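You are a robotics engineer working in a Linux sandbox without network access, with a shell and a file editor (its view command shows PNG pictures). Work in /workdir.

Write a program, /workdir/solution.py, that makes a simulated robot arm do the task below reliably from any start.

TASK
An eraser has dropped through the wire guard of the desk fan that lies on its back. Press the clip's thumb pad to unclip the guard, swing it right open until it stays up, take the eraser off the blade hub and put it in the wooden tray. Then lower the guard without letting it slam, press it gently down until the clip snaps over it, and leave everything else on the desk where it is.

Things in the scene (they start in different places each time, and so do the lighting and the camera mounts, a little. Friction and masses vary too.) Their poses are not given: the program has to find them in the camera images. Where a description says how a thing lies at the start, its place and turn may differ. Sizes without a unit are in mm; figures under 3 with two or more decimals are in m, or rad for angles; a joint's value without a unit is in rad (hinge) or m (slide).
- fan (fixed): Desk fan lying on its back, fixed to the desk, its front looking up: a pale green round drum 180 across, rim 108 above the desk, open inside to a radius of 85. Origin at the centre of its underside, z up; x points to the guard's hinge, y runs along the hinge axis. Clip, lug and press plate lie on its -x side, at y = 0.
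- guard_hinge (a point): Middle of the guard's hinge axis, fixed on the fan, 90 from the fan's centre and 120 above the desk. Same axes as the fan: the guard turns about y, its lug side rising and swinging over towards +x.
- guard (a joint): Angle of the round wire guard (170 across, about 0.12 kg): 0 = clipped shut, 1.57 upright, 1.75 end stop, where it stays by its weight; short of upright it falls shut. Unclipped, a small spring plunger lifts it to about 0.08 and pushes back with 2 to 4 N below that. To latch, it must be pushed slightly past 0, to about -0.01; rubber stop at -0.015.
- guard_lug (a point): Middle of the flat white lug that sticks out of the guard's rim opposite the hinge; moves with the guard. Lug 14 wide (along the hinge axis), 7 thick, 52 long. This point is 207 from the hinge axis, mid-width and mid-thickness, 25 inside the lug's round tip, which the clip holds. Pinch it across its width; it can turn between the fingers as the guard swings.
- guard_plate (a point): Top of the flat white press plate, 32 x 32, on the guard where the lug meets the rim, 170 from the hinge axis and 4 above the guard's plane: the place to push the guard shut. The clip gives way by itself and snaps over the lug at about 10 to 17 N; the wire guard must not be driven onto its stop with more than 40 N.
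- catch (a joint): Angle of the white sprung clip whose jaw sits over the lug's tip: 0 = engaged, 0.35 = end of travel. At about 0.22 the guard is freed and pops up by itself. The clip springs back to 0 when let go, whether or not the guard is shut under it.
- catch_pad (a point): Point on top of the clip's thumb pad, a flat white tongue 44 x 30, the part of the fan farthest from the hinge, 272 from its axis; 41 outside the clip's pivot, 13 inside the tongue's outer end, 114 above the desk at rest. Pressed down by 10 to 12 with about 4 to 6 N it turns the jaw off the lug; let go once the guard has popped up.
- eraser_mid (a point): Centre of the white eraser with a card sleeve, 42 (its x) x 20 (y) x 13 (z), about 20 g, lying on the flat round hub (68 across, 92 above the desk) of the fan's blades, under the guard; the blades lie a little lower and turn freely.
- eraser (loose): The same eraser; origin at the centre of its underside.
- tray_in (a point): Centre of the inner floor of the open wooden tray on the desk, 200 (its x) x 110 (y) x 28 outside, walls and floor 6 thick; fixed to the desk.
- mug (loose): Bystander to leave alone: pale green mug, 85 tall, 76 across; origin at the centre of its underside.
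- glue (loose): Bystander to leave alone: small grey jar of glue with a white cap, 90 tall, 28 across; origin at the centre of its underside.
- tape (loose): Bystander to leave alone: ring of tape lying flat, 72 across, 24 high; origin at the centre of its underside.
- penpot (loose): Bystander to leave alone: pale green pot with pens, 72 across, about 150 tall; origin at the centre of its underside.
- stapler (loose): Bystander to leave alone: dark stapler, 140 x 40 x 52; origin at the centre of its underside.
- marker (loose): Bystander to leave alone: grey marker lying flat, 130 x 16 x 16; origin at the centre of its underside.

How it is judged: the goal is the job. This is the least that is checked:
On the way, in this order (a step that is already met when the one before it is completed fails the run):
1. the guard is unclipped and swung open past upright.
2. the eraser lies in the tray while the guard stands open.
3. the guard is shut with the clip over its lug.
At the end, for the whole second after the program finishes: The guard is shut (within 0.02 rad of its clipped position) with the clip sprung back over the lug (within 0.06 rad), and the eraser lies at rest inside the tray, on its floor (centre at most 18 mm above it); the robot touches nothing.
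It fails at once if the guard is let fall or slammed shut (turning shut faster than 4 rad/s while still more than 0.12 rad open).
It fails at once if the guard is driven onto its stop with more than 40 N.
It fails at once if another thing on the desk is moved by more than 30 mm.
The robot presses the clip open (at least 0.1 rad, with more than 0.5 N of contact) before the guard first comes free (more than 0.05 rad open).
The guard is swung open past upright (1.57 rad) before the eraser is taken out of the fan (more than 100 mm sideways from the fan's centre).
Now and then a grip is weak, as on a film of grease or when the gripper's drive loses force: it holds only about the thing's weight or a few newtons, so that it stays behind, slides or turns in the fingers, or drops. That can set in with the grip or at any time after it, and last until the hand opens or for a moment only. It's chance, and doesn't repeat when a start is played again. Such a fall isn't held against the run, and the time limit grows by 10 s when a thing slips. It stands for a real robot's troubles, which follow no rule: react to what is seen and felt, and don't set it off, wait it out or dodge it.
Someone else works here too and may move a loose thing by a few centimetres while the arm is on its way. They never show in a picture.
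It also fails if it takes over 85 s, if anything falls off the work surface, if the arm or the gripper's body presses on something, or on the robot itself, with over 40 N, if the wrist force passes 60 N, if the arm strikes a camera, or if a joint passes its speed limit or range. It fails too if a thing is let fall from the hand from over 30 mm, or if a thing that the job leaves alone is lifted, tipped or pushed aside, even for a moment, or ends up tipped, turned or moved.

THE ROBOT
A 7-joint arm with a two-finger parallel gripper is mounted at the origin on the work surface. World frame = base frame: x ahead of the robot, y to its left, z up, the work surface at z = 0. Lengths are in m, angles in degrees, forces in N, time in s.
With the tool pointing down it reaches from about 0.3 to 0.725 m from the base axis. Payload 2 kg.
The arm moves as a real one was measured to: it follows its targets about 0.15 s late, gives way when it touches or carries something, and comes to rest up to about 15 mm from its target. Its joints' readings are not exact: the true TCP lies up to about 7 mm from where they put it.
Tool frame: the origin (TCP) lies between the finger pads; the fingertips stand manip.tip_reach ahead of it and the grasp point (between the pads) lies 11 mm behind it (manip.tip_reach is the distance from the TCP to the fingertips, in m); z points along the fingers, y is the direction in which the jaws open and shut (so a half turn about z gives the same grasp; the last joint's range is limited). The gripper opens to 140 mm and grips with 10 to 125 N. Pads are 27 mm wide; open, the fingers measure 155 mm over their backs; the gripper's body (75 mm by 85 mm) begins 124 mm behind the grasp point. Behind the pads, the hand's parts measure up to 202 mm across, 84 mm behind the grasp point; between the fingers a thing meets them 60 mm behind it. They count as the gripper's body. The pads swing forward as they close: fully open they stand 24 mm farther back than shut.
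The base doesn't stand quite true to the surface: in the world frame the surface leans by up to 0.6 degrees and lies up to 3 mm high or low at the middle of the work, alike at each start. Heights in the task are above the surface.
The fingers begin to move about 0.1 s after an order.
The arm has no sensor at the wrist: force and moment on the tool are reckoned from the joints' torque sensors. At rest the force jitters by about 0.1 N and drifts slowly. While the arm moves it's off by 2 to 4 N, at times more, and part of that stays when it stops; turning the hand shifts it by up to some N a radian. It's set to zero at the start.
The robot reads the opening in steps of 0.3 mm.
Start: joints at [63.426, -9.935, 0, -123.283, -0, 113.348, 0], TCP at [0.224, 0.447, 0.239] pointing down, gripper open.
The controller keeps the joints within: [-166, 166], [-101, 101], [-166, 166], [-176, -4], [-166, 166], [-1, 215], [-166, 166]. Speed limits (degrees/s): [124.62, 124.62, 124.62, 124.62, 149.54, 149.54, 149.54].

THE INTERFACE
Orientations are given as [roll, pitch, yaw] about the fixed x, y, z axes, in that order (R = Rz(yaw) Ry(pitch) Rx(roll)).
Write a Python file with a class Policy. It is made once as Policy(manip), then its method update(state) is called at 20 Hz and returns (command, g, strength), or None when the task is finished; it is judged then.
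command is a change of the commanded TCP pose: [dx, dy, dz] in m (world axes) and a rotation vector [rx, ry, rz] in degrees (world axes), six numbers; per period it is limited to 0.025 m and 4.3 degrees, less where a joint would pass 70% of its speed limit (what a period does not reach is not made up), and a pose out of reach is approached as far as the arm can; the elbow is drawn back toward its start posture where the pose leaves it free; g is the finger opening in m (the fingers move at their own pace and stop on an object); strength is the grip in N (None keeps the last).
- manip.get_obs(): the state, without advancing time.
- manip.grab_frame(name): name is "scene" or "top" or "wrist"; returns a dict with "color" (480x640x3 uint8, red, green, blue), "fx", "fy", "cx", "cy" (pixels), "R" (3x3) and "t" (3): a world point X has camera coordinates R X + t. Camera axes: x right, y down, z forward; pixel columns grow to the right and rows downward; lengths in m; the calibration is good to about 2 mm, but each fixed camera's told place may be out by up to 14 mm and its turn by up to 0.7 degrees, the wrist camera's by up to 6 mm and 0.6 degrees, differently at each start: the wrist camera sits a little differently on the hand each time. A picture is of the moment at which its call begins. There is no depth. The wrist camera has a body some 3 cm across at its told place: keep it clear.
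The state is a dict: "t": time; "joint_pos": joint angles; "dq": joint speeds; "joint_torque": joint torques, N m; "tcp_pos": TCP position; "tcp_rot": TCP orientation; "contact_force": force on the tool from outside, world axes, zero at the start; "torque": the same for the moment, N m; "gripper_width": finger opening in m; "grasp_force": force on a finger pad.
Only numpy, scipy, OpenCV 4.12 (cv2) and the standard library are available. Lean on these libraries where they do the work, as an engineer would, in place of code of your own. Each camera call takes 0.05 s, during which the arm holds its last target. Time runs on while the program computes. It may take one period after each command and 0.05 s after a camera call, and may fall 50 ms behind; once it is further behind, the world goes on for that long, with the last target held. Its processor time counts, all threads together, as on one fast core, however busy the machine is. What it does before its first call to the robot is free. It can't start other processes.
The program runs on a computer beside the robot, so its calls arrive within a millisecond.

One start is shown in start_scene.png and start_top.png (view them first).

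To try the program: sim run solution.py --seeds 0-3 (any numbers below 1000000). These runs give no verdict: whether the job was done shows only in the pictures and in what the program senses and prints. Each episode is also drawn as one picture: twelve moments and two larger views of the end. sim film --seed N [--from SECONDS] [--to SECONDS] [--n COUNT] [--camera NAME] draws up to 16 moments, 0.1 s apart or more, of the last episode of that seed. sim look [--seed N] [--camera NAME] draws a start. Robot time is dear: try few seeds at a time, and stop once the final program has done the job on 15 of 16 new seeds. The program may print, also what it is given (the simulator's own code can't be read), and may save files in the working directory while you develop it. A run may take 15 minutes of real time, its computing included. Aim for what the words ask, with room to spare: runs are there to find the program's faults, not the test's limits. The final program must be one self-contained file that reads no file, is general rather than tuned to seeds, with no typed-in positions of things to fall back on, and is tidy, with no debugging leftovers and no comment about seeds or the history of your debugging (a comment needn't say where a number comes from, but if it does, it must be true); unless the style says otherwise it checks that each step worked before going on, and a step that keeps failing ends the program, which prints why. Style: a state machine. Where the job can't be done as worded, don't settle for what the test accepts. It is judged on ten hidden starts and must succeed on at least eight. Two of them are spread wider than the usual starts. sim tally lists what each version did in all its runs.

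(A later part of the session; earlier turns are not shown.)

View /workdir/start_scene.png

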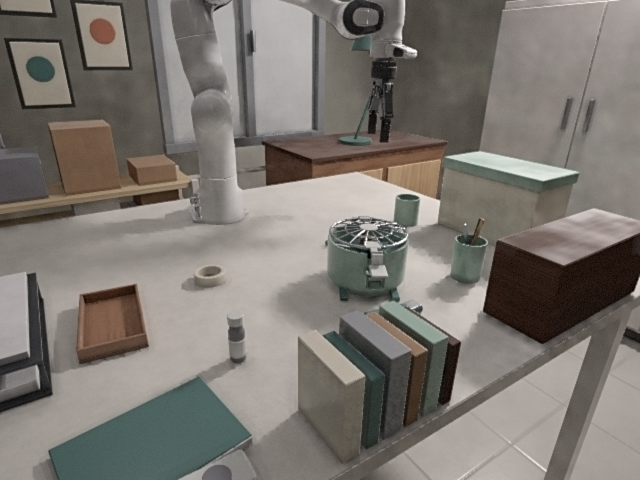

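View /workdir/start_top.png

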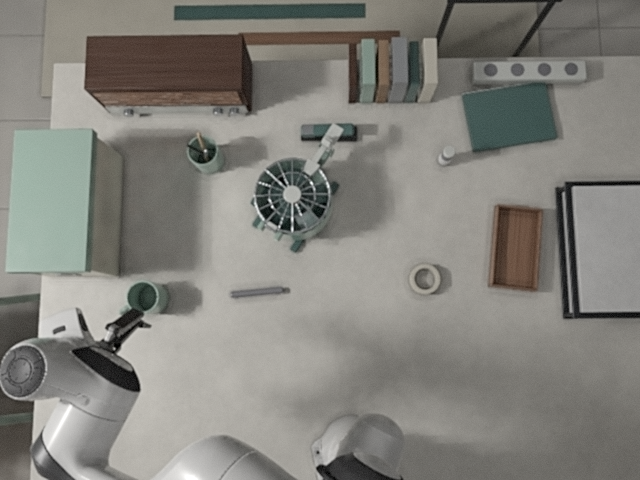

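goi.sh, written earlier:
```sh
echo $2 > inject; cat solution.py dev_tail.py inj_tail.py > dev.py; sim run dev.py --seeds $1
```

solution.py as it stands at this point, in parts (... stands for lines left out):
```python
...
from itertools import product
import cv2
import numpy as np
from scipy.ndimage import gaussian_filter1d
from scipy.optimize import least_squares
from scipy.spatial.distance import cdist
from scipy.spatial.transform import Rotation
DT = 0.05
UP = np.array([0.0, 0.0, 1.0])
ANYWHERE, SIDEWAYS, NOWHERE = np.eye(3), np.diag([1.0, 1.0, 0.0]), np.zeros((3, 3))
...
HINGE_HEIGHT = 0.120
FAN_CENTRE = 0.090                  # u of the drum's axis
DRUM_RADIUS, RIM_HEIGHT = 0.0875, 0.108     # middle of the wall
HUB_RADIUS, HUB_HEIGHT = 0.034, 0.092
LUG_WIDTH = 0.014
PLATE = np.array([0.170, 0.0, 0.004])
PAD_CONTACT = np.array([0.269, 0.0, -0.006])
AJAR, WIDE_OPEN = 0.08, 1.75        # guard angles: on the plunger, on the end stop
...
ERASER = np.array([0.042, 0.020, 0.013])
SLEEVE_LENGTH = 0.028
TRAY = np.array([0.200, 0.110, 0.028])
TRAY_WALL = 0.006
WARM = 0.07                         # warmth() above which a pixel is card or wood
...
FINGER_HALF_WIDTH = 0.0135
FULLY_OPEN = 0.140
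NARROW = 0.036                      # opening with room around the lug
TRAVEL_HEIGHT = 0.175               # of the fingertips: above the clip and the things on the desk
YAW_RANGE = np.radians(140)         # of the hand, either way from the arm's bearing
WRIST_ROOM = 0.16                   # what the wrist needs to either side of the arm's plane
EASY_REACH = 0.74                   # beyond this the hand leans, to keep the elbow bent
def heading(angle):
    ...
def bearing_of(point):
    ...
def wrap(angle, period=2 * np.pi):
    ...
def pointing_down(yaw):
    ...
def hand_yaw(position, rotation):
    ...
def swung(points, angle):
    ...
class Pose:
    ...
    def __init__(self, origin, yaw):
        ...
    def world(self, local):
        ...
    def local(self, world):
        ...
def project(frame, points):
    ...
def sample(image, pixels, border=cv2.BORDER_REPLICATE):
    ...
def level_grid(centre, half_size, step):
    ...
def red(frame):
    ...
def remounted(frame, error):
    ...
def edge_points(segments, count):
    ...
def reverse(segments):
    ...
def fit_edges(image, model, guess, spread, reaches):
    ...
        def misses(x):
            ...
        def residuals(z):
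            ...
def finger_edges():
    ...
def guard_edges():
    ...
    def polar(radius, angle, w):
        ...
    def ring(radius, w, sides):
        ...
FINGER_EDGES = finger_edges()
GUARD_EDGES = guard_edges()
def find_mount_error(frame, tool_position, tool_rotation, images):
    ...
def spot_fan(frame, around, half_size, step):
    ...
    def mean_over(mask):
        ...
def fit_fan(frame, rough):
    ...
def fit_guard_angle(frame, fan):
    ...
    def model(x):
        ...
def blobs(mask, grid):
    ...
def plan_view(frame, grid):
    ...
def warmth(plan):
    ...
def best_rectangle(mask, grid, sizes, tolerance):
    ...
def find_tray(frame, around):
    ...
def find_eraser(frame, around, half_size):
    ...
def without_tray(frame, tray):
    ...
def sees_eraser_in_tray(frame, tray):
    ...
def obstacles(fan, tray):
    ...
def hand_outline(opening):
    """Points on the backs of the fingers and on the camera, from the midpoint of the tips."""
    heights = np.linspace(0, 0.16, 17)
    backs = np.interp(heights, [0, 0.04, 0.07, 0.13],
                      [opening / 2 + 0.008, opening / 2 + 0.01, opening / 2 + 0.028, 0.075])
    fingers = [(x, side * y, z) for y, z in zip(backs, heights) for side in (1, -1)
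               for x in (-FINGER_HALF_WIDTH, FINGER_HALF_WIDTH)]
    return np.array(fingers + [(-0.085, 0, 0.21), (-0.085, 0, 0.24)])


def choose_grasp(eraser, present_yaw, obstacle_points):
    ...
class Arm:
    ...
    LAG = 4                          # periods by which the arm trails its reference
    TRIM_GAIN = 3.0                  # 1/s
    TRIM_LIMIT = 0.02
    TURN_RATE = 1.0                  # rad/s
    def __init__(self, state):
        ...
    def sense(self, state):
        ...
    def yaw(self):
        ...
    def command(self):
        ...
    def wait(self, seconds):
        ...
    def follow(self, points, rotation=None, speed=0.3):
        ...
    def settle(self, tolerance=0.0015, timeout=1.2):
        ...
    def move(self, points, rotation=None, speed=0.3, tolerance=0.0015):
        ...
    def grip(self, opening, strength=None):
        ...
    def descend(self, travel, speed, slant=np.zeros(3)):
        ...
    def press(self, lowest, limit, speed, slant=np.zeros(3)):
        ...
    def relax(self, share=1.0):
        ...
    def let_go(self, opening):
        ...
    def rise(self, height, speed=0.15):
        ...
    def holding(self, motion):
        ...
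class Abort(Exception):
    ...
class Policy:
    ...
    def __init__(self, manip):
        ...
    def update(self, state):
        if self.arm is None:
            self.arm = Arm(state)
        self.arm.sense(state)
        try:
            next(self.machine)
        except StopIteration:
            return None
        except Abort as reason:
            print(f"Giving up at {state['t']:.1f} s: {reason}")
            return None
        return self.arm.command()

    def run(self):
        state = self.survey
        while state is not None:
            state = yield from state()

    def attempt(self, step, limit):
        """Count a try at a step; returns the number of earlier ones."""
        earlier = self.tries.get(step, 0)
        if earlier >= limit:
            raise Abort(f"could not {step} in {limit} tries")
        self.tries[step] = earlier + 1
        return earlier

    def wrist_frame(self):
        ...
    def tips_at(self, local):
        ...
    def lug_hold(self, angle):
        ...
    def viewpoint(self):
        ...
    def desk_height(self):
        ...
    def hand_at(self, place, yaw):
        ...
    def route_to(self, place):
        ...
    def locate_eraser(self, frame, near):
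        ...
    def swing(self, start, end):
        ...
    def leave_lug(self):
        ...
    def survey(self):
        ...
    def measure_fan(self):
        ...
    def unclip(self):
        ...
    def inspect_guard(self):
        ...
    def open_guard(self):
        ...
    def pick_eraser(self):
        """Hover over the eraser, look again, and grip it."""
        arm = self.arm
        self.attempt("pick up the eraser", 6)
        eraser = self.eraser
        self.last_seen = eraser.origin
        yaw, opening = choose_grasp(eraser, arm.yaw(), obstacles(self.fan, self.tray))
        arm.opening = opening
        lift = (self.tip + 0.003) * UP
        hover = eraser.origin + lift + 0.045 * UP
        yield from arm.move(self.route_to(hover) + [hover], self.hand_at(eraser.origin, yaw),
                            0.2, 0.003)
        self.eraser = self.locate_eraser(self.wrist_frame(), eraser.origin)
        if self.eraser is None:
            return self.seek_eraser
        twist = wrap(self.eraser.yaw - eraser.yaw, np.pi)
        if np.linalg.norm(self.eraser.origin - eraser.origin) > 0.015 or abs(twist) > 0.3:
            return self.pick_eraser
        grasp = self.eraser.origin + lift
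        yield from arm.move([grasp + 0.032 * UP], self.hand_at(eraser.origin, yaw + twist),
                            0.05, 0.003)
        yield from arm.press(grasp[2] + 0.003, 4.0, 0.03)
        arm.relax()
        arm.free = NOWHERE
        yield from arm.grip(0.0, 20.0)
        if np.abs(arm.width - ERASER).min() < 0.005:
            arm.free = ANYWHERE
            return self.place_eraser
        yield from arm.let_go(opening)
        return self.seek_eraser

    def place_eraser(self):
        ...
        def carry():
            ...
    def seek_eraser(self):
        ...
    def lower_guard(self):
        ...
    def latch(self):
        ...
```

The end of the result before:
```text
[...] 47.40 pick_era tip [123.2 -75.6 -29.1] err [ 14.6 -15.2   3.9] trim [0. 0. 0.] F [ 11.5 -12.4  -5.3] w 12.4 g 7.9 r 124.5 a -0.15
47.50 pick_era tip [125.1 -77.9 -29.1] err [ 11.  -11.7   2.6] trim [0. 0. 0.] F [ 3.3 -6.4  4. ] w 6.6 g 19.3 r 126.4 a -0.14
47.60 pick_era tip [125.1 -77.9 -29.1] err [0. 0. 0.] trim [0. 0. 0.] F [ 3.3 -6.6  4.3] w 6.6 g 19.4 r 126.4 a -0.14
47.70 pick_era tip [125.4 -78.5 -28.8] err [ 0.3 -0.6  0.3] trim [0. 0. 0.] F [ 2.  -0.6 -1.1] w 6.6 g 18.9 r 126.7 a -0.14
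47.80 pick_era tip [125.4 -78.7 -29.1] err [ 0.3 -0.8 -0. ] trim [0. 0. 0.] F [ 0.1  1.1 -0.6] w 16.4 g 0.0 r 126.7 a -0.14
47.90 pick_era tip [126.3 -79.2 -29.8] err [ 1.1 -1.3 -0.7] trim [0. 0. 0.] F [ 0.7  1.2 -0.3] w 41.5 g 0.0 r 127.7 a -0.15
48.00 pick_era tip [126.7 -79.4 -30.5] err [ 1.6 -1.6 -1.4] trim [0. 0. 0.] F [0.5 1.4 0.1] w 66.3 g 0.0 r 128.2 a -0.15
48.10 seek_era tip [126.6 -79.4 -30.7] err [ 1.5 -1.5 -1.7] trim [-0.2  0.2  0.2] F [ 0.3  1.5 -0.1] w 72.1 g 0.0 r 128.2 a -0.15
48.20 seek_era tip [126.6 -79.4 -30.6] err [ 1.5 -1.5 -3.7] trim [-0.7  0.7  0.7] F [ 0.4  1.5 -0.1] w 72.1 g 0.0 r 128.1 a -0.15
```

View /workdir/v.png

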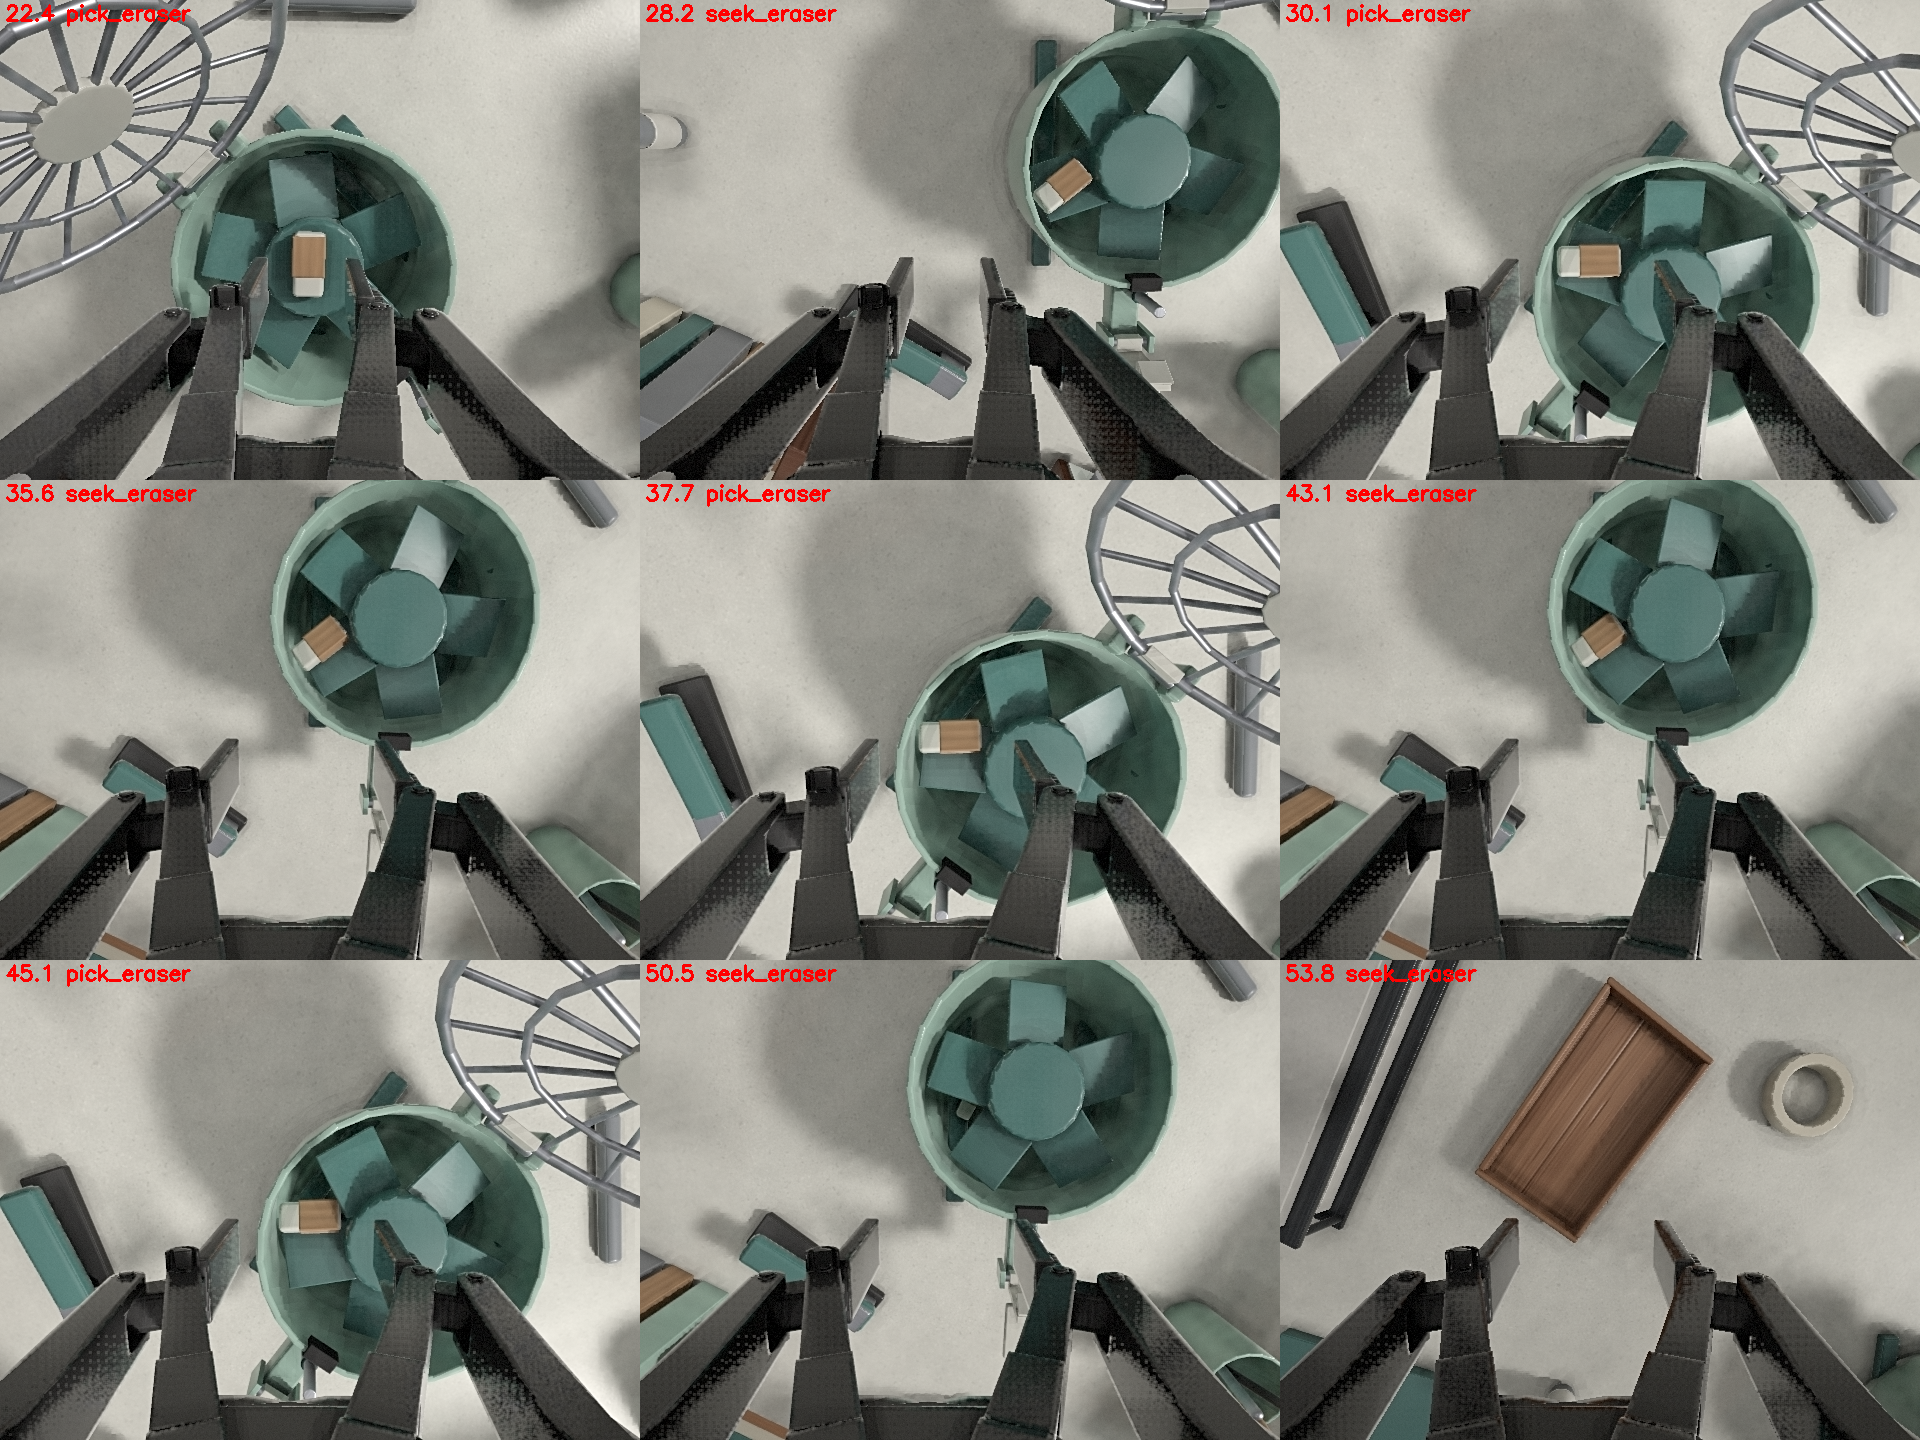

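```bash
cd /workdir; python3 - <<'E'
s=open('solution.py').read()
def rep(a,b):
    global s
    assert a in s,a
    s=s.replace(a,b)
rep('"""Points on the backs of the fingers and on the camera, from the midpoint of the tips."""','"""Points on and between the fingers and on the camera, from the midpoint of the tips."""')
rep("for y, z in zip(backs, heights) for side in (1, -1)\n               for x in","for y, z in zip(backs, heights)\n               for side in np.linspace(-1, 1, 13) for x in")
rep("np.abs(arm.width - ERASER).min() < 0.005","np.abs(arm.width - ERASER).min() < 0.004")
open('solution.py','w').write(s)
from solution import *
import time
fan=Pose([.44,.08,.12],.47); tray=Pose([.41,-.35,0],0); ob=obstacles(fan,tray)
for loc,yaw in (([.105,-.059,-.038],-.95),([.105,-.056,-.038],.6),([.09,0,-.028],0),([.075,0,-.028],0),([.075,0,-.028],1.5),([.09,-.115,-.12],0),([.09,-.125,-.12],1.5)):
    t=time.time(); y,o=choose_grasp(Pose(fan.world(loc),fan.yaw+yaw),fan.yaw,ob); print(loc,yaw,round(y-fan.yaw,2),o,round(time.time()-t,3))
E
bash goi.sh 8 "drop:0.022"
```

```text
[0.105, -0.059, -0.038] -0.95 -0.95 0.03 0.023
[0.105, -0.056, -0.038] 0.6 0.6 0.041999999999999996 0.02
[0.09, 0, -0.028] 0 0.0 0.041999999999999996 0.02
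[0.075, 0, -0.028] 0 -0.0 0.041999999999999996 0.021
[0.075, 0, -0.028] 1.5 1.5 0.041999999999999996 0.02
[0.09, -0.115, -0.12] 0 -1.57 0.07200000000000001 0.022
[0.09, -0.125, -0.12] 1.5 1.5 0.041999999999999996 0.022
seed 8: ran (66.8 s)
  peaks (forces smoothed over 0.04 s; joint_speed as a share of its limit): {'wrist_N': 15.58, 'joint_speed': 0.44}
  printed:
    inject drop:0.022 25.45
    0.0 survey > 0.1 measure_fan > 3.6 unclip > 8.7 inspect_guard > 10.2 open_guard > 18.4 inspect_guard > 20.9 pick_eraser > 24.7 place_eraser > 26.4 seek_eraser > 28.2 pick_eraser > 32.8 seek_eraser > 35.2 pick_eraser > 39.8 place_eraser > 44.5 seek_eraser > 48.0 lower_guard > 57.0 latch > 64.5 inspect_guard
    end 65.5 d/run_0071.pkl fan [0.4431 0.0799 0.1215] 0.469098193103735 tray [ 0.4118 -0.346   0.0015] -0.1555948205032296 angle 0.0027077126111031244
    shares [0.97, 0.95, 0.97, 0.96, 0.16, 0.23, 0.96, 0.96]
    open end [-43.4  -4.2 199.6] lower start [-43.3  -4.3 192.5] end [209.2   1.5   1.1] latch maxF 16.3 g 7.7 low 1.1 q4 -69 q7 61
seed 8 drawn, picture: /workdir/pics/film_18_8.png
1 run
```

```bash
cd /workdir; python3 - <<'E'
s=open('solution.py').read()
def rep(a,b):
    global s
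    assert a in s,a
    s=s.replace(a,b)
rep("""        self.tries[step] = earlier + 1
""","""        if earlier:
            print(f"Trying again to {step}")
        self.tries[step] = earlier + 1
""")
rep("""            state = yield from state()
""","""            state = yield from state()
        print("Done: the eraser is in the tray and the guard is clipped shut")
""")
rep("""        except Abort as reason:
            print(f"Giving up at {state['t']:.1f} s: {reason}")""","""        except Abort as reason:
            print(f"Giving up at {state['t']:.1f} s: {reason}")""")
open('solution.py','w').write(s)
E
sed -n '1,75p;175,800p' solution.py; awk 'length>100{print FILENAME": "FNR}' solution.py
```

```text
"""Take an eraser out of a desk fan: unclip and open the guard, put the eraser in the tray,
lower the guard and latch it.

The top camera finds the fan and the tray roughly; the wrist camera, calibrated against the
fingers, measures everything the hand touches.  Units are m, rad, N and s.

Points of the fan are written (u, v, w), from the middle of the hinge axis: u towards the clip,
v along the hinge axis, w up.
"""
from itertools import product

import cv2
import numpy as np
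from scipy.ndimage import gaussian_filter1d
from scipy.optimize import least_squares
from scipy.spatial.distance import cdist
from scipy.spatial.transform import Rotation

DT = 0.05
UP = np.array([0.0, 0.0, 1.0])
ANYWHERE, SIDEWAYS, NOWHERE = np.eye(3), np.diag([1.0, 1.0, 0.0]), np.zeros((3, 3))

# Fan
HINGE_HEIGHT = 0.120
FAN_CENTRE = 0.090                  # u of the drum's axis
DRUM_RADIUS, RIM_HEIGHT = 0.0875, 0.108     # middle of the wall
HUB_RADIUS, HUB_HEIGHT = 0.034, 0.092
LUG_WIDTH = 0.014
PLATE = np.array([0.170, 0.0, 0.004])
PAD_CONTACT = np.array([0.269, 0.0, -0.006])
AJAR, WIDE_OPEN = 0.08, 1.75        # guard angles: on the plunger, on the end stop

# Eraser and tray
ERASER = np.array([0.042, 0.020, 0.013])
SLEEVE_LENGTH = 0.028
TRAY = np.array([0.200, 0.110, 0.028])
TRAY_WALL = 0.006
WARM = 0.07                         # warmth() above which a pixel is card or wood

# Hand
FINGER_HALF_WIDTH = 0.0135
FULLY_OPEN = 0.140
NARROW = 0.036                      # opening with room around the lug
TRAVEL_HEIGHT = 0.175               # of the fingertips: above the clip and the things on the desk
YAW_RANGE = np.radians(140)         # of the hand, either way from the arm's bearing
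WRIST_ROOM = 0.16                   # what the wrist needs to either side of the arm's plane
EASY_REACH = 0.74                   # beyond this the hand leans, to keep the elbow bent


# ---------------------------------------------------------------------------- geometry

def heading(angle):
    return np.array([np.cos(angle), np.sin(angle), 0.0])


def bearing_of(point):
    return np.arctan2(point[1], point[0])


def wrap(angle, period=2 * np.pi):
    return (angle + period / 2) % period - period / 2


def pointing_down(yaw):
    return Rotation.from_euler("xyz", [np.pi, 0.0, yaw])


def hand_yaw(position, rotation):
    """The hand's yaw, counted the way round that the last joint can go."""
    bearing = bearing_of(position)
    return bearing + wrap(bearing_of(rotation.apply([1, 0, 0])) - bearing)


def swung(points, angle):
    """Points (u, v, w) turned about the v axis, u rising."""
                   ((-x, outer - side * 0.001, z), (-x, inner + side * 0.001, z)),
                   ((0.001 - x, inner, z), (x - 0.001, inner, z)),
                   ((x, inner, z - 0.002), (x, inner, z - 0.025))]
        segments += outline if side > 0 else reverse(outline)
    return edge_points(segments, 16)


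def guard_edges():
    """Edges of the shut guard: centre cap, inner ring, rim, spokes, press plate and lug."""
    def polar(radius, angle, w):
        return radius * heading(angle) + [FAN_CENTRE, 0.0, w]

    def ring(radius, w, sides):
        corners = [polar(radius, a, w) for a in np.linspace(0, 2 * np.pi, sides + 1)]
        return list(zip(corners[:-1], corners[1:]))

    rings = (ring(0.0196, 0.0114, 16) + ring(0.0529, 0.0064, 16)
             + reverse(ring(0.0507, 0.0064, 16)) + reverse(ring(0.0833, 0.0, 24)[1:-1]))
    spokes = []
    for angle in (np.arange(1, 15) + 0.5) * np.pi / 8:
        inner, outer = polar(0.025, angle, 0.0117), polar(0.078, angle, 0.0045)
        half = 0.0008 * heading(angle + np.pi / 2)
        spokes += [(inner - half, outer - half), (outer + half, inner + half)]
    flats = [((0.150, 0.009, 0.004), (0.150, -0.009, 0.004)),
             ((0.184, -0.0066, 0.0035), (0.215, -0.0066, 0.0035)),
             ((0.215, 0.0066, 0.0035), (0.184, 0.0066, 0.0035))]
    return np.hstack([edge_points(rings, 2), edge_points(spokes, 4), edge_points(flats, 12)])


FINGER_EDGES = finger_edges()
GUARD_EDGES = guard_edges()


def find_mount_error(frame, tool_position, tool_rotation, images):
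    """Wrist camera's mounting error from pictures of the open fingers, or None."""
    points = FINGER_EDGES @ tool_rotation.as_matrix().T + tool_position
    # The dark fingers stay put while the background changes, so the maximum clears it.
    error, share = fit_edges(np.max(images, axis=0), lambda x: project(remounted(frame, x), points),
                             np.zeros(6), [0.003] * 3 + [0.005] * 3, (16, 8, 4, 2))
    return error if share > 0.65 else None


def spot_fan(frame, around, half_size, step):
    """Rough pose of the shut fan, from its white cap in a dark ring and its plate, or None."""
    light = np.log(red(frame) + 8)
    grid = level_grid(np.r_[around[:2], HINGE_HEIGHT + 0.011], half_size, step)
    plan = sample(light, project(frame, grid))
    k = np.arange(-int(0.08 / step), int(0.08 / step) + 1) * step
    radius = np.hypot(k[:, None], k)
    sector = np.floor(np.arctan2(k[:, None], k) / (np.pi / 3)) % 6

    def mean_over(mask):
        return cv2.filter2D(plan, -1, (mask / mask.sum()).astype(np.float32))

    ring = [mean_over((radius > 0.026) & (radius < 0.078) & (sector == i)) for i in range(6)]
    score = mean_over(radius < 0.019) - (np.max(ring, axis=0) + np.mean(ring, axis=0)) / 2
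    if score.max() < 0.25:
        return None
    centre = np.r_[grid[np.unravel_index(score.argmax(), score.shape)][:2], HINGE_HEIGHT]
    plate = [(u, v, 0.004) for u in np.linspace(0.063, 0.082, 6)
             for v in np.linspace(-0.014, 0.014, 11)]
    yaws = np.radians(np.arange(0, 360, 1.5))
    seen = sample(light, project(frame, [Pose(centre, yaw).world(plate) for yaw in yaws]))
    yaw = yaws[(seen.mean(axis=1) - seen.std(axis=1)).argmax()]
    return Pose(centre - FAN_CENTRE * heading(yaw), yaw)


def fit_fan(frame, rough):
    """Exact pose of the shut fan in a wrist picture, or None."""
    edges = GUARD_EDGES - [FAN_CENTRE, 0, 0]
    guess = np.r_[rough.world([FAN_CENTRE, 0, 0]), rough.yaw]
    x, share = fit_edges(red(frame), lambda x: project(frame, Pose(x[:3], x[3]).world(edges)),
                         guess, [0.005, 0.005, 0.006, 0.05], (10, 6, 3, 2, 2))
    return Pose(x[:3] - FAN_CENTRE * heading(x[3]), x[3]) if share > 0.65 else None


def fit_guard_angle(frame, fan):
    """Angle of a guard that is clipped or ajar, or None if it isn't seen lying on the fan."""
    def model(x):
        return project(frame, fan.world(swung(GUARD_EDGES, x[0]) + x[1:]))

    fits = [fit_edges(red(frame), model, [angle, 0, 0, 0], [0.05, 0.002, 0.002, 0.0005], (5, 3, 2))
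            for angle in (0.0, AJAR)]
    x, share = max(fits, key=lambda fit: fit[1])
    return x[0] if share > 0.55 else None


def blobs(mask, grid):
    """Pose (x along its length), length, width and area of each blob of a mask on a level grid."""
    step = grid[1, 0, 0] - grid[0, 0, 0]
    contours, _ = cv2.findContours(mask.astype(np.uint8), cv2.RETR_EXTERNAL, cv2.CHAIN_APPROX_NONE)
    for contour in contours:
        (column, row), (a, b), degrees = cv2.minAreaRect(contour)
        yaw = np.radians(90 - degrees if a >= b else -degrees)
        yield (Pose(grid[0, 0] + [row * step, column * step, 0], yaw), (max(a, b) + 1) * step,
               (min(a, b) + 1) * step, cv2.contourArea(contour) * step ** 2)


def plan_view(frame, grid):
    """The picture laid on a level grid, black where it ends, with the desk's tint taken out."""
    desk = np.percentile(frame["color"][::8, ::8].reshape(-1, 3), 75, axis=0)
    plan = sample(frame["color"], project(frame, grid), cv2.BORDER_CONSTANT)
    return cv2.GaussianBlur(plan * (desk.mean() / desk).astype(np.float32), (0, 0), 0.8)


def warmth(plan):
    """About 0 for grey and white, 0.12 or more for card and wood, negative for green."""
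    cool = (plan[..., 1] + plan[..., 2]) / 2
    return (plan[..., 0] - cool) / (plan[..., 0] + cool + 10)


def best_rectangle(mask, grid, sizes, tolerance):
    """Pose of the well-filled blob nearest to one of the sizes (length, width), or None."""
    mask = cv2.morphologyEx(mask.astype(np.uint8), cv2.MORPH_OPEN, np.ones((3, 3), np.uint8))
    found = [(np.abs(np.subtract(sizes, (length, width))).sum(axis=1).min(), pose)
             for pose, length, width, area in blobs(mask, grid) if area > 0.6 * length * width]
    miss, pose = min(found, key=lambda item: item[0], default=(np.inf, None))
    return pose if miss < tolerance else None


def find_tray(frame, around):
    """Pose of the tray's underside: the wood-coloured rectangle of its size, or None."""
    grid = level_grid(np.r_[around[:2], TRAY[2] * 0.75], 0.65, 0.0025)
    pose = best_rectangle(warmth(plan_view(frame, grid)) > WARM, grid, [TRAY[:2]], 0.04)
    return pose and Pose(SIDEWAYS @ pose.origin, pose.yaw)


def find_eraser(frame, around, half_size):
    """Pose of the eraser's underside, lying at the height of `around`, by its sleeve, or None."""
    grid = level_grid(around + ERASER[2] / 2 * UP, half_size, 0.0007)
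    sleeve = best_rectangle(warmth(plan_view(frame, grid)) > WARM, grid,
                            [(SLEEVE_LENGTH, ERASER[1]), (SLEEVE_LENGTH, ERASER[2])], 0.011)
    if sleeve is None:
        return None
    # The bare end lies on the brighter side; on a pale ground the sleeve's middle has to do.
    ends = [[(side * x, y, 0.005) for x in (0.019, 0.022, 0.025) for y in (-0.004, 0, 0.004)]
            for side in (1, -1)]
    ahead, behind = np.median(sample(red(frame), project(frame, sleeve.world(ends))), axis=1) + 8
    shift = np.clip(2 * np.log(ahead / behind), -1, 1) * (ERASER[0] - SLEEVE_LENGTH) / 2
    return Pose(sleeve.world([shift, 0, -ERASER[2] / 2]), sleeve.yaw)


def without_tray(frame, tray):
    """The frame with the tray blacked out, since wood and card are alike in colour."""
    half = TRAY[:2] / 2 + 0.004
    corners = [(x * half[0], y * half[1], z) for x in (1, -1) for y in (1, -1) for z in (0, TRAY[2])]
    outline = cv2.convexHull(project(frame, tray.world(corners)).astype(np.int32))
    return dict(frame, color=cv2.fillConvexPoly(frame["color"].copy(), outline, (0, 0, 0)))


def sees_eraser_in_tray(frame, tray):
    """Whether the eraser's white end shows on the wood inside the tray."""
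    grid = level_grid(tray.origin + (TRAY_WALL + ERASER[2] / 2) * UP, 0.11, 0.0007)
    plan = plan_view(frame, grid)
    inside = np.all(np.abs(tray.local(grid)[..., :2]) < TRAY[:2] / 2 - TRAY_WALL, axis=-1)
    wood = inside & (warmth(plan) > WARM)
    if wood.sum() < 0.1 * inside.sum():
        return False
    white = inside & (warmth(plan) < WARM) & (plan[..., 2] > np.median(plan[wood, 2]))
    bare = ERASER[0] - SLEEVE_LENGTH
    return best_rectangle(white, grid, [(ERASER[1], bare), (bare, ERASER[2])], 0.008) is not None


# ---------------------------------------------------------------------------- grasp choice

def obstacles(fan, tray):
    """Points on the drum, the clip, the open guard and the tray's walls."""
    circle = np.array([heading(a) for a in np.linspace(0, 2 * np.pi, 120)])
    drum = [DRUM_RADIUS * circle + [FAN_CENTRE, 0, z - HINGE_HEIGHT]
            for z in np.linspace(0.01, RIM_HEIGHT, 15)]
    guard = [r * circle + [FAN_CENTRE, 0, 0] for r in np.linspace(0.015, 0.087, 6)]
    lug = [(u, 0, 0) for u in np.linspace(0.18, 0.232, 6)]
    clip = [(u, v, w) for u in np.linspace(0.18, 0.285, 11) for v in (-0.015, 0.015)
            for w in (-0.04, -0.01, 0.02)]
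    corners = np.array([(1, 1, 2), (-1, 1, 2), (-1, -1, 2), (1, -1, 2)]) * TRAY / 2
    walls = edge_points(list(zip(corners, np.roll(corners, 1, axis=0))), 20)[0]
    parts = np.vstack(drum + [clip, swung(np.vstack(guard + [lug]), WIDE_OPEN)])
    return np.vstack([fan.world(parts), tray.world(walls)])


def hand_outline(opening):
    """Points on and between the fingers and on the camera, from the midpoint of the tips."""
    heights = np.linspace(0, 0.16, 17)
    backs = np.interp(heights, [0, 0.04, 0.07, 0.13],
                      [opening / 2 + 0.008, opening / 2 + 0.01, opening / 2 + 0.028, 0.075])
    fingers = [(x, side * y, z) for y, z in zip(backs, heights)
               for side in np.linspace(-1, 1, 13) for x in (-FINGER_HALF_WIDTH, FINGER_HALF_WIDTH)]
    return np.array(fingers + [(-0.085, 0, 0.21), (-0.085, 0, 0.24)])


def choose_grasp(eraser, present_yaw, obstacle_points):
    """Hand yaw and opening: across the eraser and with little turning, if there is room."""
    bearing = bearing_of(eraser.origin)
    options = []
    for quarter, tight in product(range(4), (False, True)):
        yaw = bearing + wrap(eraser.yaw + quarter * np.pi / 2 - bearing)
        if abs(yaw - bearing) > YAW_RANGE:
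            continue
        lengthwise = quarter % 2
        opening = (ERASER[0] + 0.008 if lengthwise else ERASER[1]) + (0.010 if tight else 0.022)
        hand = Pose(eraser.origin, yaw).world(hand_outline(opening))
        room = min(cdist(hand, obstacle_points).min(), 0.016)
        cost = abs(yaw - present_yaw) + 4 * lengthwise + 2 * tight - 800 * room
        options.append((cost, yaw, opening))
    return min(options)[1:]


# ---------------------------------------------------------------------------- motion

class Arm:
    """Leads the arm along a reference pose and trims away its resting error.

    The motions are generators that yield once per control period.
    """

    LAG = 4                          # periods by which the arm trails its reference
    TRIM_GAIN = 3.0                  # 1/s
    TRIM_LIMIT = 0.02
    TURN_RATE = 1.0                  # rad/s

    def __init__(self, state):
        self.sense(state)
        self.goal, self.goal_rotation = self.position, self.rotation
        self.sent, self.sent_rotation = self.position, self.rotation
        self.trail = [self.position] * self.LAG
        self.trim = np.zeros(3)
        self.free = ANYWHERE         # projects onto the directions no contact holds back
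        self.opening, self.strength = FULLY_OPEN, 20.0

    def sense(self, state):
        self.position = np.array(state["tcp_pos"])
        self.rotation = Rotation.from_euler("xyz", state["tcp_rot"], degrees=True)
        self.force = np.array(state["contact_force"])
        self.width = state["gripper_width"]
        self.squeeze = state["grasp_force"]

    def yaw(self):
        return hand_yaw(self.goal, self.goal_rotation)

    def command(self):
        if np.linalg.norm(self.goal - self.trail[0]) < 0.09 * self.LAG * DT:
            error = self.free @ (self.trail[0] - self.position)
            self.trim += self.TRIM_GAIN * DT * np.clip(error, -0.006, 0.006)
            self.trim = np.clip(self.trim, -self.TRIM_LIMIT, self.TRIM_LIMIT)
        self.trail = self.trail[1:] + [self.goal]
        step = self.goal + self.trim - self.sent
        turn = (self.goal_rotation * self.sent_rotation.inv()).as_rotvec(degrees=True)
        self.sent, self.sent_rotation = self.sent + step, self.goal_rotation
< truncated lines 324-368 >
... until the fingers stand still."""
        self.opening, self.strength = opening, strength or self.strength
        yield from self.wait(0.2)
        for _ in range(30):
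            before = self.width
            yield
            if abs(self.width - before) < 0.0005:
                return

    def descend(self, travel, speed, slant=np.zeros(3)):
        """Go down by up to `travel`, yielding how hard the hand is pushed back.

        `slant` is the sideways travel per unit of descent once in contact.
        """
        self.free = SIDEWAYS
        rest = self.force[2]
        for _ in range(round(travel / speed / DT)):
            load = self.force[2] - rest
            if load > 2.5:
                self.free = NOWHERE
            self.goal = self.goal + speed * DT * (slant * (self.free is NOWHERE) - UP)
            yield load

    def press(self, lowest, limit, speed, slant=np.zeros(3)):
        """Go down until the TCP is at height `lowest` or is pushed back with `limit`."""
        for load in self.descend(self.goal[2] - lowest + 0.03, speed, slant):
            if load > limit or self.position[2] < lowest:
                return
            yield

    def relax(self, share=1.0):
        """Take out a share of the force with which the arm pushes on what it touches."""
        self.goal = self.goal + share * (self.position - self.goal)
        self.trim = (1 - share) * self.trim
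        self.trail = [self.goal] * self.LAG

    def let_go(self, opening):
        """Open the fingers with the arm relaxed, so that it doesn't spring away."""
        self.free = NOWHERE
        for share in (1 / 3, 1 / 2, 1):
            self.relax(share)
            yield
        yield from self.grip(opening)
        self.free = ANYWHERE

    def rise(self, height, speed=0.15):
        """Leave a contact straight upwards."""
        yield from self.follow([np.r_[self.goal[:2], height]], speed=speed)
        self.free = ANYWHERE

    def holding(self, motion):
        """Run a motion while the fingers hold something; returns whether they still do."""
        for _ in motion:
            if self.width < 0.008:
                return False
            yield
        return self.width >= 0.008


# ---------------------------------------------------------------------------- the job

class Abort(Exception):
    """A step keeps failing."""


class Policy:
    """State machine: each state is a generator method that returns the next state."""

    def __init__(self, manip):
        self.manip = manip
        self.tip = manip.tip_reach
        self.arm = None
        self.mount_error = np.zeros(6)
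        self.fan = self.tray = self.eraser = None
        self.angle = None                # of the guard, if last seen lying on the fan
        self.last_seen = None            # where the eraser was last seen or felt
        self.eraser_in_tray = self.pressed_shut = False
        self.tries = {}
        self.machine = self.run()

    def update(self, state):
        if self.arm is None:
            self.arm = Arm(state)
        self.arm.sense(state)
        try:
            next(self.machine)
        except StopIteration:
            return None
        except Abort as reason:
            print(f"Giving up at {state['t']:.1f} s: {reason}")
            return None
        return self.arm.command()

    def run(self):
        state = self.survey
        while state is not None:
            state = yield from state()
        print("Done: the eraser is in the tray and the guard is clipped shut")

    def attempt(self, step, limit):
        """Count a try at a step; returns the number of earlier ones."""
        earlier = self.tries.get(step, 0)
        if earlier >= limit:
            raise Abort(f"could not {step} in {limit} tries")
        if earlier:
            print(f"Trying again to {step}")
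        self.tries[step] = earlier + 1
        return earlier

    def wrist_frame(self):
        return remounted(self.manip.grab_frame("wrist"), self.mount_error)

    def tips_at(self, local):
        """TCP position that puts the fingertips at a point of the fan."""
        return self.fan.world(local) + self.tip * UP

    def lug_hold(self, angle):
        """TCP position that holds the lug with the guard at an angle."""
        # The lug rolls between the pads as it turns, so the grip point wanders with the angle.
        grip = np.array([0.205, 0.0, 0.0]) + np.array([0.003, 0.0, 0.007]) * angle / WIDE_OPEN
        return self.tips_at(swung(grip, angle) - 0.011 * UP)

    def viewpoint(self):
        return self.tips_at([0.19, 0, 0.06])

    def desk_height(self):
        return self.fan.origin[2] - HINGE_HEIGHT

    def hand_at(self, place, yaw):
        """Orientation for work at a place: low down, it leans the wrist away from the open guard."""
        if place[2] > self.desk_height() + 0.06:
            return pointing_down(yaw)
        aside = Pose(np.zeros(3), bearing_of(place)).local(self.lug_hold(WIDE_OPEN))[1]
        lean = np.sign(aside) * np.clip((WRIST_ROOM - abs(aside)) / 0.33, 0, 0.2)
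        return Rotation.from_rotvec(lean * heading(bearing_of(place))) * pointing_down(yaw)

    def route_to(self, place):
        """Way up to travel height and on to above a place, around the open guard."""
        start, end = self.fan.local([self.arm.goal, place])
        corners = [self.arm.goal, place]
        if min(start[0], end[0]) < 0.07 and min(abs(start[1]), abs(end[1])) < 0.17:
            side = np.sign(max(start[1], end[1], key=abs))
            corners.insert(1, self.fan.world([FAN_CENTRE, side * 0.18, 0]))
        return [np.r_[c[:2], self.desk_height() + TRAVEL_HEIGHT + self.tip] for c in corners]

    def locate_eraser(self, frame, near):
        """The eraser's pose in the fan or on the desk near a place, or None."""
        hub = self.fan.world([FAN_CENTRE, 0, HUB_HEIGHT - HINGE_HEIGHT])
        eraser = find_eraser(frame, hub, DRUM_RADIUS)
        if eraser and np.linalg.norm(eraser.origin - hub) < HUB_RADIUS:
            return eraser
        if eraser and np.linalg.norm(eraser.origin - hub) < DRUM_RADIUS:
            return find_eraser(frame, hub - 0.01 * UP, DRUM_RADIUS)      # on the blades
        on_desk = np.r_[near[:2], self.desk_height()]
        return find_eraser(without_tray(frame, self.tray), on_desk, 0.18)

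    def swing(self, start, end):
        """Pinch the lug, lead it along its arc and let go; returns whether it stayed in hand."""
        arm = self.arm
        yield from arm.move([self.lug_hold(start) + 0.008 * UP, self.lug_hold(start)], speed=0.06)
        arm.free = NOWHERE
        yield from arm.grip(0.0, 13.0)
        held = abs(arm.width - LUG_WIDTH) < 0.005
        if held:
            arc = [self.lug_hold(angle) for angle in np.linspace(start, end, 40)[1:]]
            held = yield from arm.holding(arm.follow(arc, speed=0.11))
        if held:
            tangent = swung(UP, end) @ self.fan.axes
            arm.free = np.outer(tangent, tangent)
            held = yield from arm.holding(arm.settle(0.005))
        yield from arm.let_go(NARROW)
        return held

    def leave_lug(self):
        clear = self.arm.goal + 0.05 * UP
        over_fan = np.r_[self.fan.world([FAN_CENTRE, 0, 0])[:2], clear[2]]
        yield from self.arm.follow([clear, over_fan], speed=0.2)

    # ------------------------------------------------------------------------ states

    def survey(self):
        """Find the fan and the tray from above."""
        self.attempt("find the fan and the tray from above", 4)
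        frame = self.manip.grab_frame("top")
        desk = np.array([0.5, 0.0])
        self.fan, self.tray = spot_fan(frame, desk, 0.45, 0.003), find_tray(frame, desk)
        yield
        return self.survey if self.fan is None or self.tray is None else self.measure_fan

    def measure_fan(self):
        """Go over the fan, calibrate the wrist camera and measure the fan's pose."""
        arm = self.arm
        earlier = self.attempt("measure the fan with the wrist camera", 4)
        images = [red(self.manip.grab_frame("wrist"))]
        view = self.viewpoint() + earlier * (-1) ** earlier * 0.015 * self.fan.axes[1]
        way = arm.follow([view + 0.05 * UP, view], pointing_down(self.fan.yaw))
        for period, _ in enumerate(way):
            if period % 16 == 15:
                images.append(red(self.manip.grab_frame("wrist")))
            yield
        yield from arm.settle(0.004)
        frame = self.manip.grab_frame("wrist")
        error = find_mount_error(frame, arm.position, arm.rotation, images + [red(frame)])
        if error is not None:
            self.mount_error = error
        elif earlier < 2:                # after that, the told camera pose has to do
            return self.measure_fan
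        frame = remounted(frame, self.mount_error)
        rough = spot_fan(frame, self.fan.world([FAN_CENTRE, 0, 0]), 0.13, 0.0015)
        fan = rough and fit_fan(frame, rough)
        if fan is None:
            return self.measure_fan
        # The top camera misplaces the tray as it did the fan.
        shift = fan.world([FAN_CENTRE, 0, 0]) - self.fan.world([FAN_CENTRE, 0, 0])
        self.fan, self.tray = fan, Pose(self.tray.origin + shift, self.tray.yaw)
        return self.unclip

    def unclip(self):
        """Press the thumb pad along its arc with the edge of the shut fingers."""
        arm = self.arm
        harder = min(self.attempt("unclip the guard", 5), 2)
        arm.opening = 0.0
        contact = self.fan.world(PAD_CONTACT)
        lean = np.clip((np.hypot(*contact[:2]) - EASY_REACH) / 0.3, 0, 0.25)
        rotation = Rotation.from_rotvec(-lean * self.fan.axes[1]) * pointing_down(self.fan.yaw)
        start = contact - rotation.apply([-FINGER_HALF_WIDTH, 0, self.tip])
        above = start + 0.05 * UP
        yield from arm.follow([above], rotation, 0.2)
        yield from arm.move([start + 0.008 * UP], speed=0.08)
        yield from arm.press(start[2] - 0.012 - 0.002 * harder, 10 + 2 * harder, 0.025,
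                             slant=0.3 * self.fan.axes[0])
        yield from arm.wait(0.3)
        yield from arm.rise(above[2])
        return self.inspect_guard

    def inspect_guard(self):
        """See whether the guard is clipped, ajar or open, and go on accordingly."""
        arm = self.arm
        arm.opening = NARROW
        yield from arm.move([self.viewpoint()], pointing_down(self.fan.yaw), 0.25, 0.005)
        frame = self.wrist_frame()
        self.angle = fit_guard_angle(frame, self.fan)
        if self.eraser_in_tray:
            if self.angle is None:
                return self.lower_guard
            return None if self.pressed_shut and abs(self.angle) < 0.02 else self.latch
        if self.angle is not None:
            return self.unclip if self.angle < AJAR / 2 else self.open_guard
        self.last_seen = self.fan.world([FAN_CENTRE, 0, 0])
        self.eraser = self.locate_eraser(frame, self.last_seen)
        return self.pick_eraser if self.eraser else self.seek_eraser

    def open_guard(self):
        """Swing the guard over to its end stop."""
        self.attempt("swing the guard open", 4)
        yield from self.swing(self.angle, WIDE_OPEN - 0.01)
        yield from self.leave_lug()
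        return self.inspect_guard

    def pick_eraser(self):
        """Hover over the eraser, look again, and grip it."""
        arm = self.arm
        self.attempt("pick up the eraser", 6)
        eraser = self.eraser
        self.last_seen = eraser.origin
        yaw, opening = choose_grasp(eraser, arm.yaw(), obstacles(self.fan, self.tray))
        arm.opening = opening
        lift = (self.tip + 0.003) * UP
        hover = eraser.origin + lift + 0.045 * UP
        yield from arm.move(self.route_to(hover) + [hover], self.hand_at(eraser.origin, yaw),
                            0.2, 0.003)
        self.eraser = self.locate_eraser(self.wrist_frame(), eraser.origin)
        if self.eraser is None:
            return self.seek_eraser
        twist = wrap(self.eraser.yaw - eraser.yaw, np.pi)
        if np.linalg.norm(self.eraser.origin - eraser.origin) > 0.015 or abs(twist) > 0.3:
            return self.pick_eraser
        grasp = self.eraser.origin + lift
        yield from arm.move([grasp + 0.032 * UP], self.hand_at(eraser.origin, yaw + twist),
                            0.05, 0.003)
        yield from arm.press(grasp[2] + 0.003, 4.0, 0.03)
        arm.relax()
        arm.free = NOWHERE
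        yield from arm.grip(0.0, 20.0)
        if np.abs(arm.width - ERASER).min() < 0.004:
            arm.free = ANYWHERE
            return self.place_eraser
        yield from arm.let_go(opening)
        return self.seek_eraser

    def place_eraser(self):
        """Carry the eraser to the tray and set it down by touch."""
        arm = self.arm
        rest = self.tray.origin + (TRAY_WALL + 0.003 + self.tip) * UP
        # With its jaws along the tray the hand stays clear of whatever stands beside it.
        yaw = arm.yaw() + wrap(self.tray.yaw + np.pi / 2 - arm.yaw(), np.pi)
        yaw = np.clip(yaw, bearing_of(rest) - YAW_RANGE, bearing_of(rest) + YAW_RANGE)

        def carry():
            yield from arm.follow(self.route_to(rest) + [rest + 0.04 * UP],
                                  self.hand_at(rest, yaw), 0.25)
            yield from arm.move([rest + 0.01 * UP], speed=0.07, tolerance=0.004)
            yield from arm.press(rest[2] - 0.008, 3.0, 0.02)

        yield from arm.holding(carry())
        self.last_seen = arm.position
        yield from arm.let_go(max(arm.width + 0.02, NARROW))
        return self.seek_eraser

    def seek_eraser(self):
        """Look where the eraser has got to: the tray, the fan or the desk."""
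        arm = self.arm
        if arm.goal[2] < self.desk_height() + TRAVEL_HEIGHT - 0.05:
            yield from arm.rise(arm.goal[2] + 0.06)
        hub = self.fan.world([FAN_CENTRE, 0, 0])
        for place in (self.last_seen, self.tray.origin, (hub + self.tray.origin) / 2, hub):
            view = place + 0.06 * self.fan.axes[0]
            yield from arm.move(self.route_to(view), pointing_down(self.fan.yaw), 0.25, 0.008)
            frame = self.wrist_frame()
            tip = arm.position + arm.rotation.apply([-FINGER_HALF_WIDTH, 0, self.tip])
            above_fingers = dict(frame, color=frame["color"][:int(project(frame, tip)[1])])
            if sees_eraser_in_tray(above_fingers, self.tray):
                self.eraser_in_tray = True
                return self.lower_guard
            self.eraser = self.locate_eraser(frame, place)
            if self.eraser:
                return self.pick_eraser
        raise Abort("the eraser is not to be seen in the fan, in the tray or between them")

    def lower_guard(self):
        """Take the open guard by its lug and lower it onto the plunger."""
        arm = self.arm
        self.attempt("lower the guard", 4)
        arm.opening = NARROW
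solution.py: 320
solution.py: 439
solution.py: 596
```

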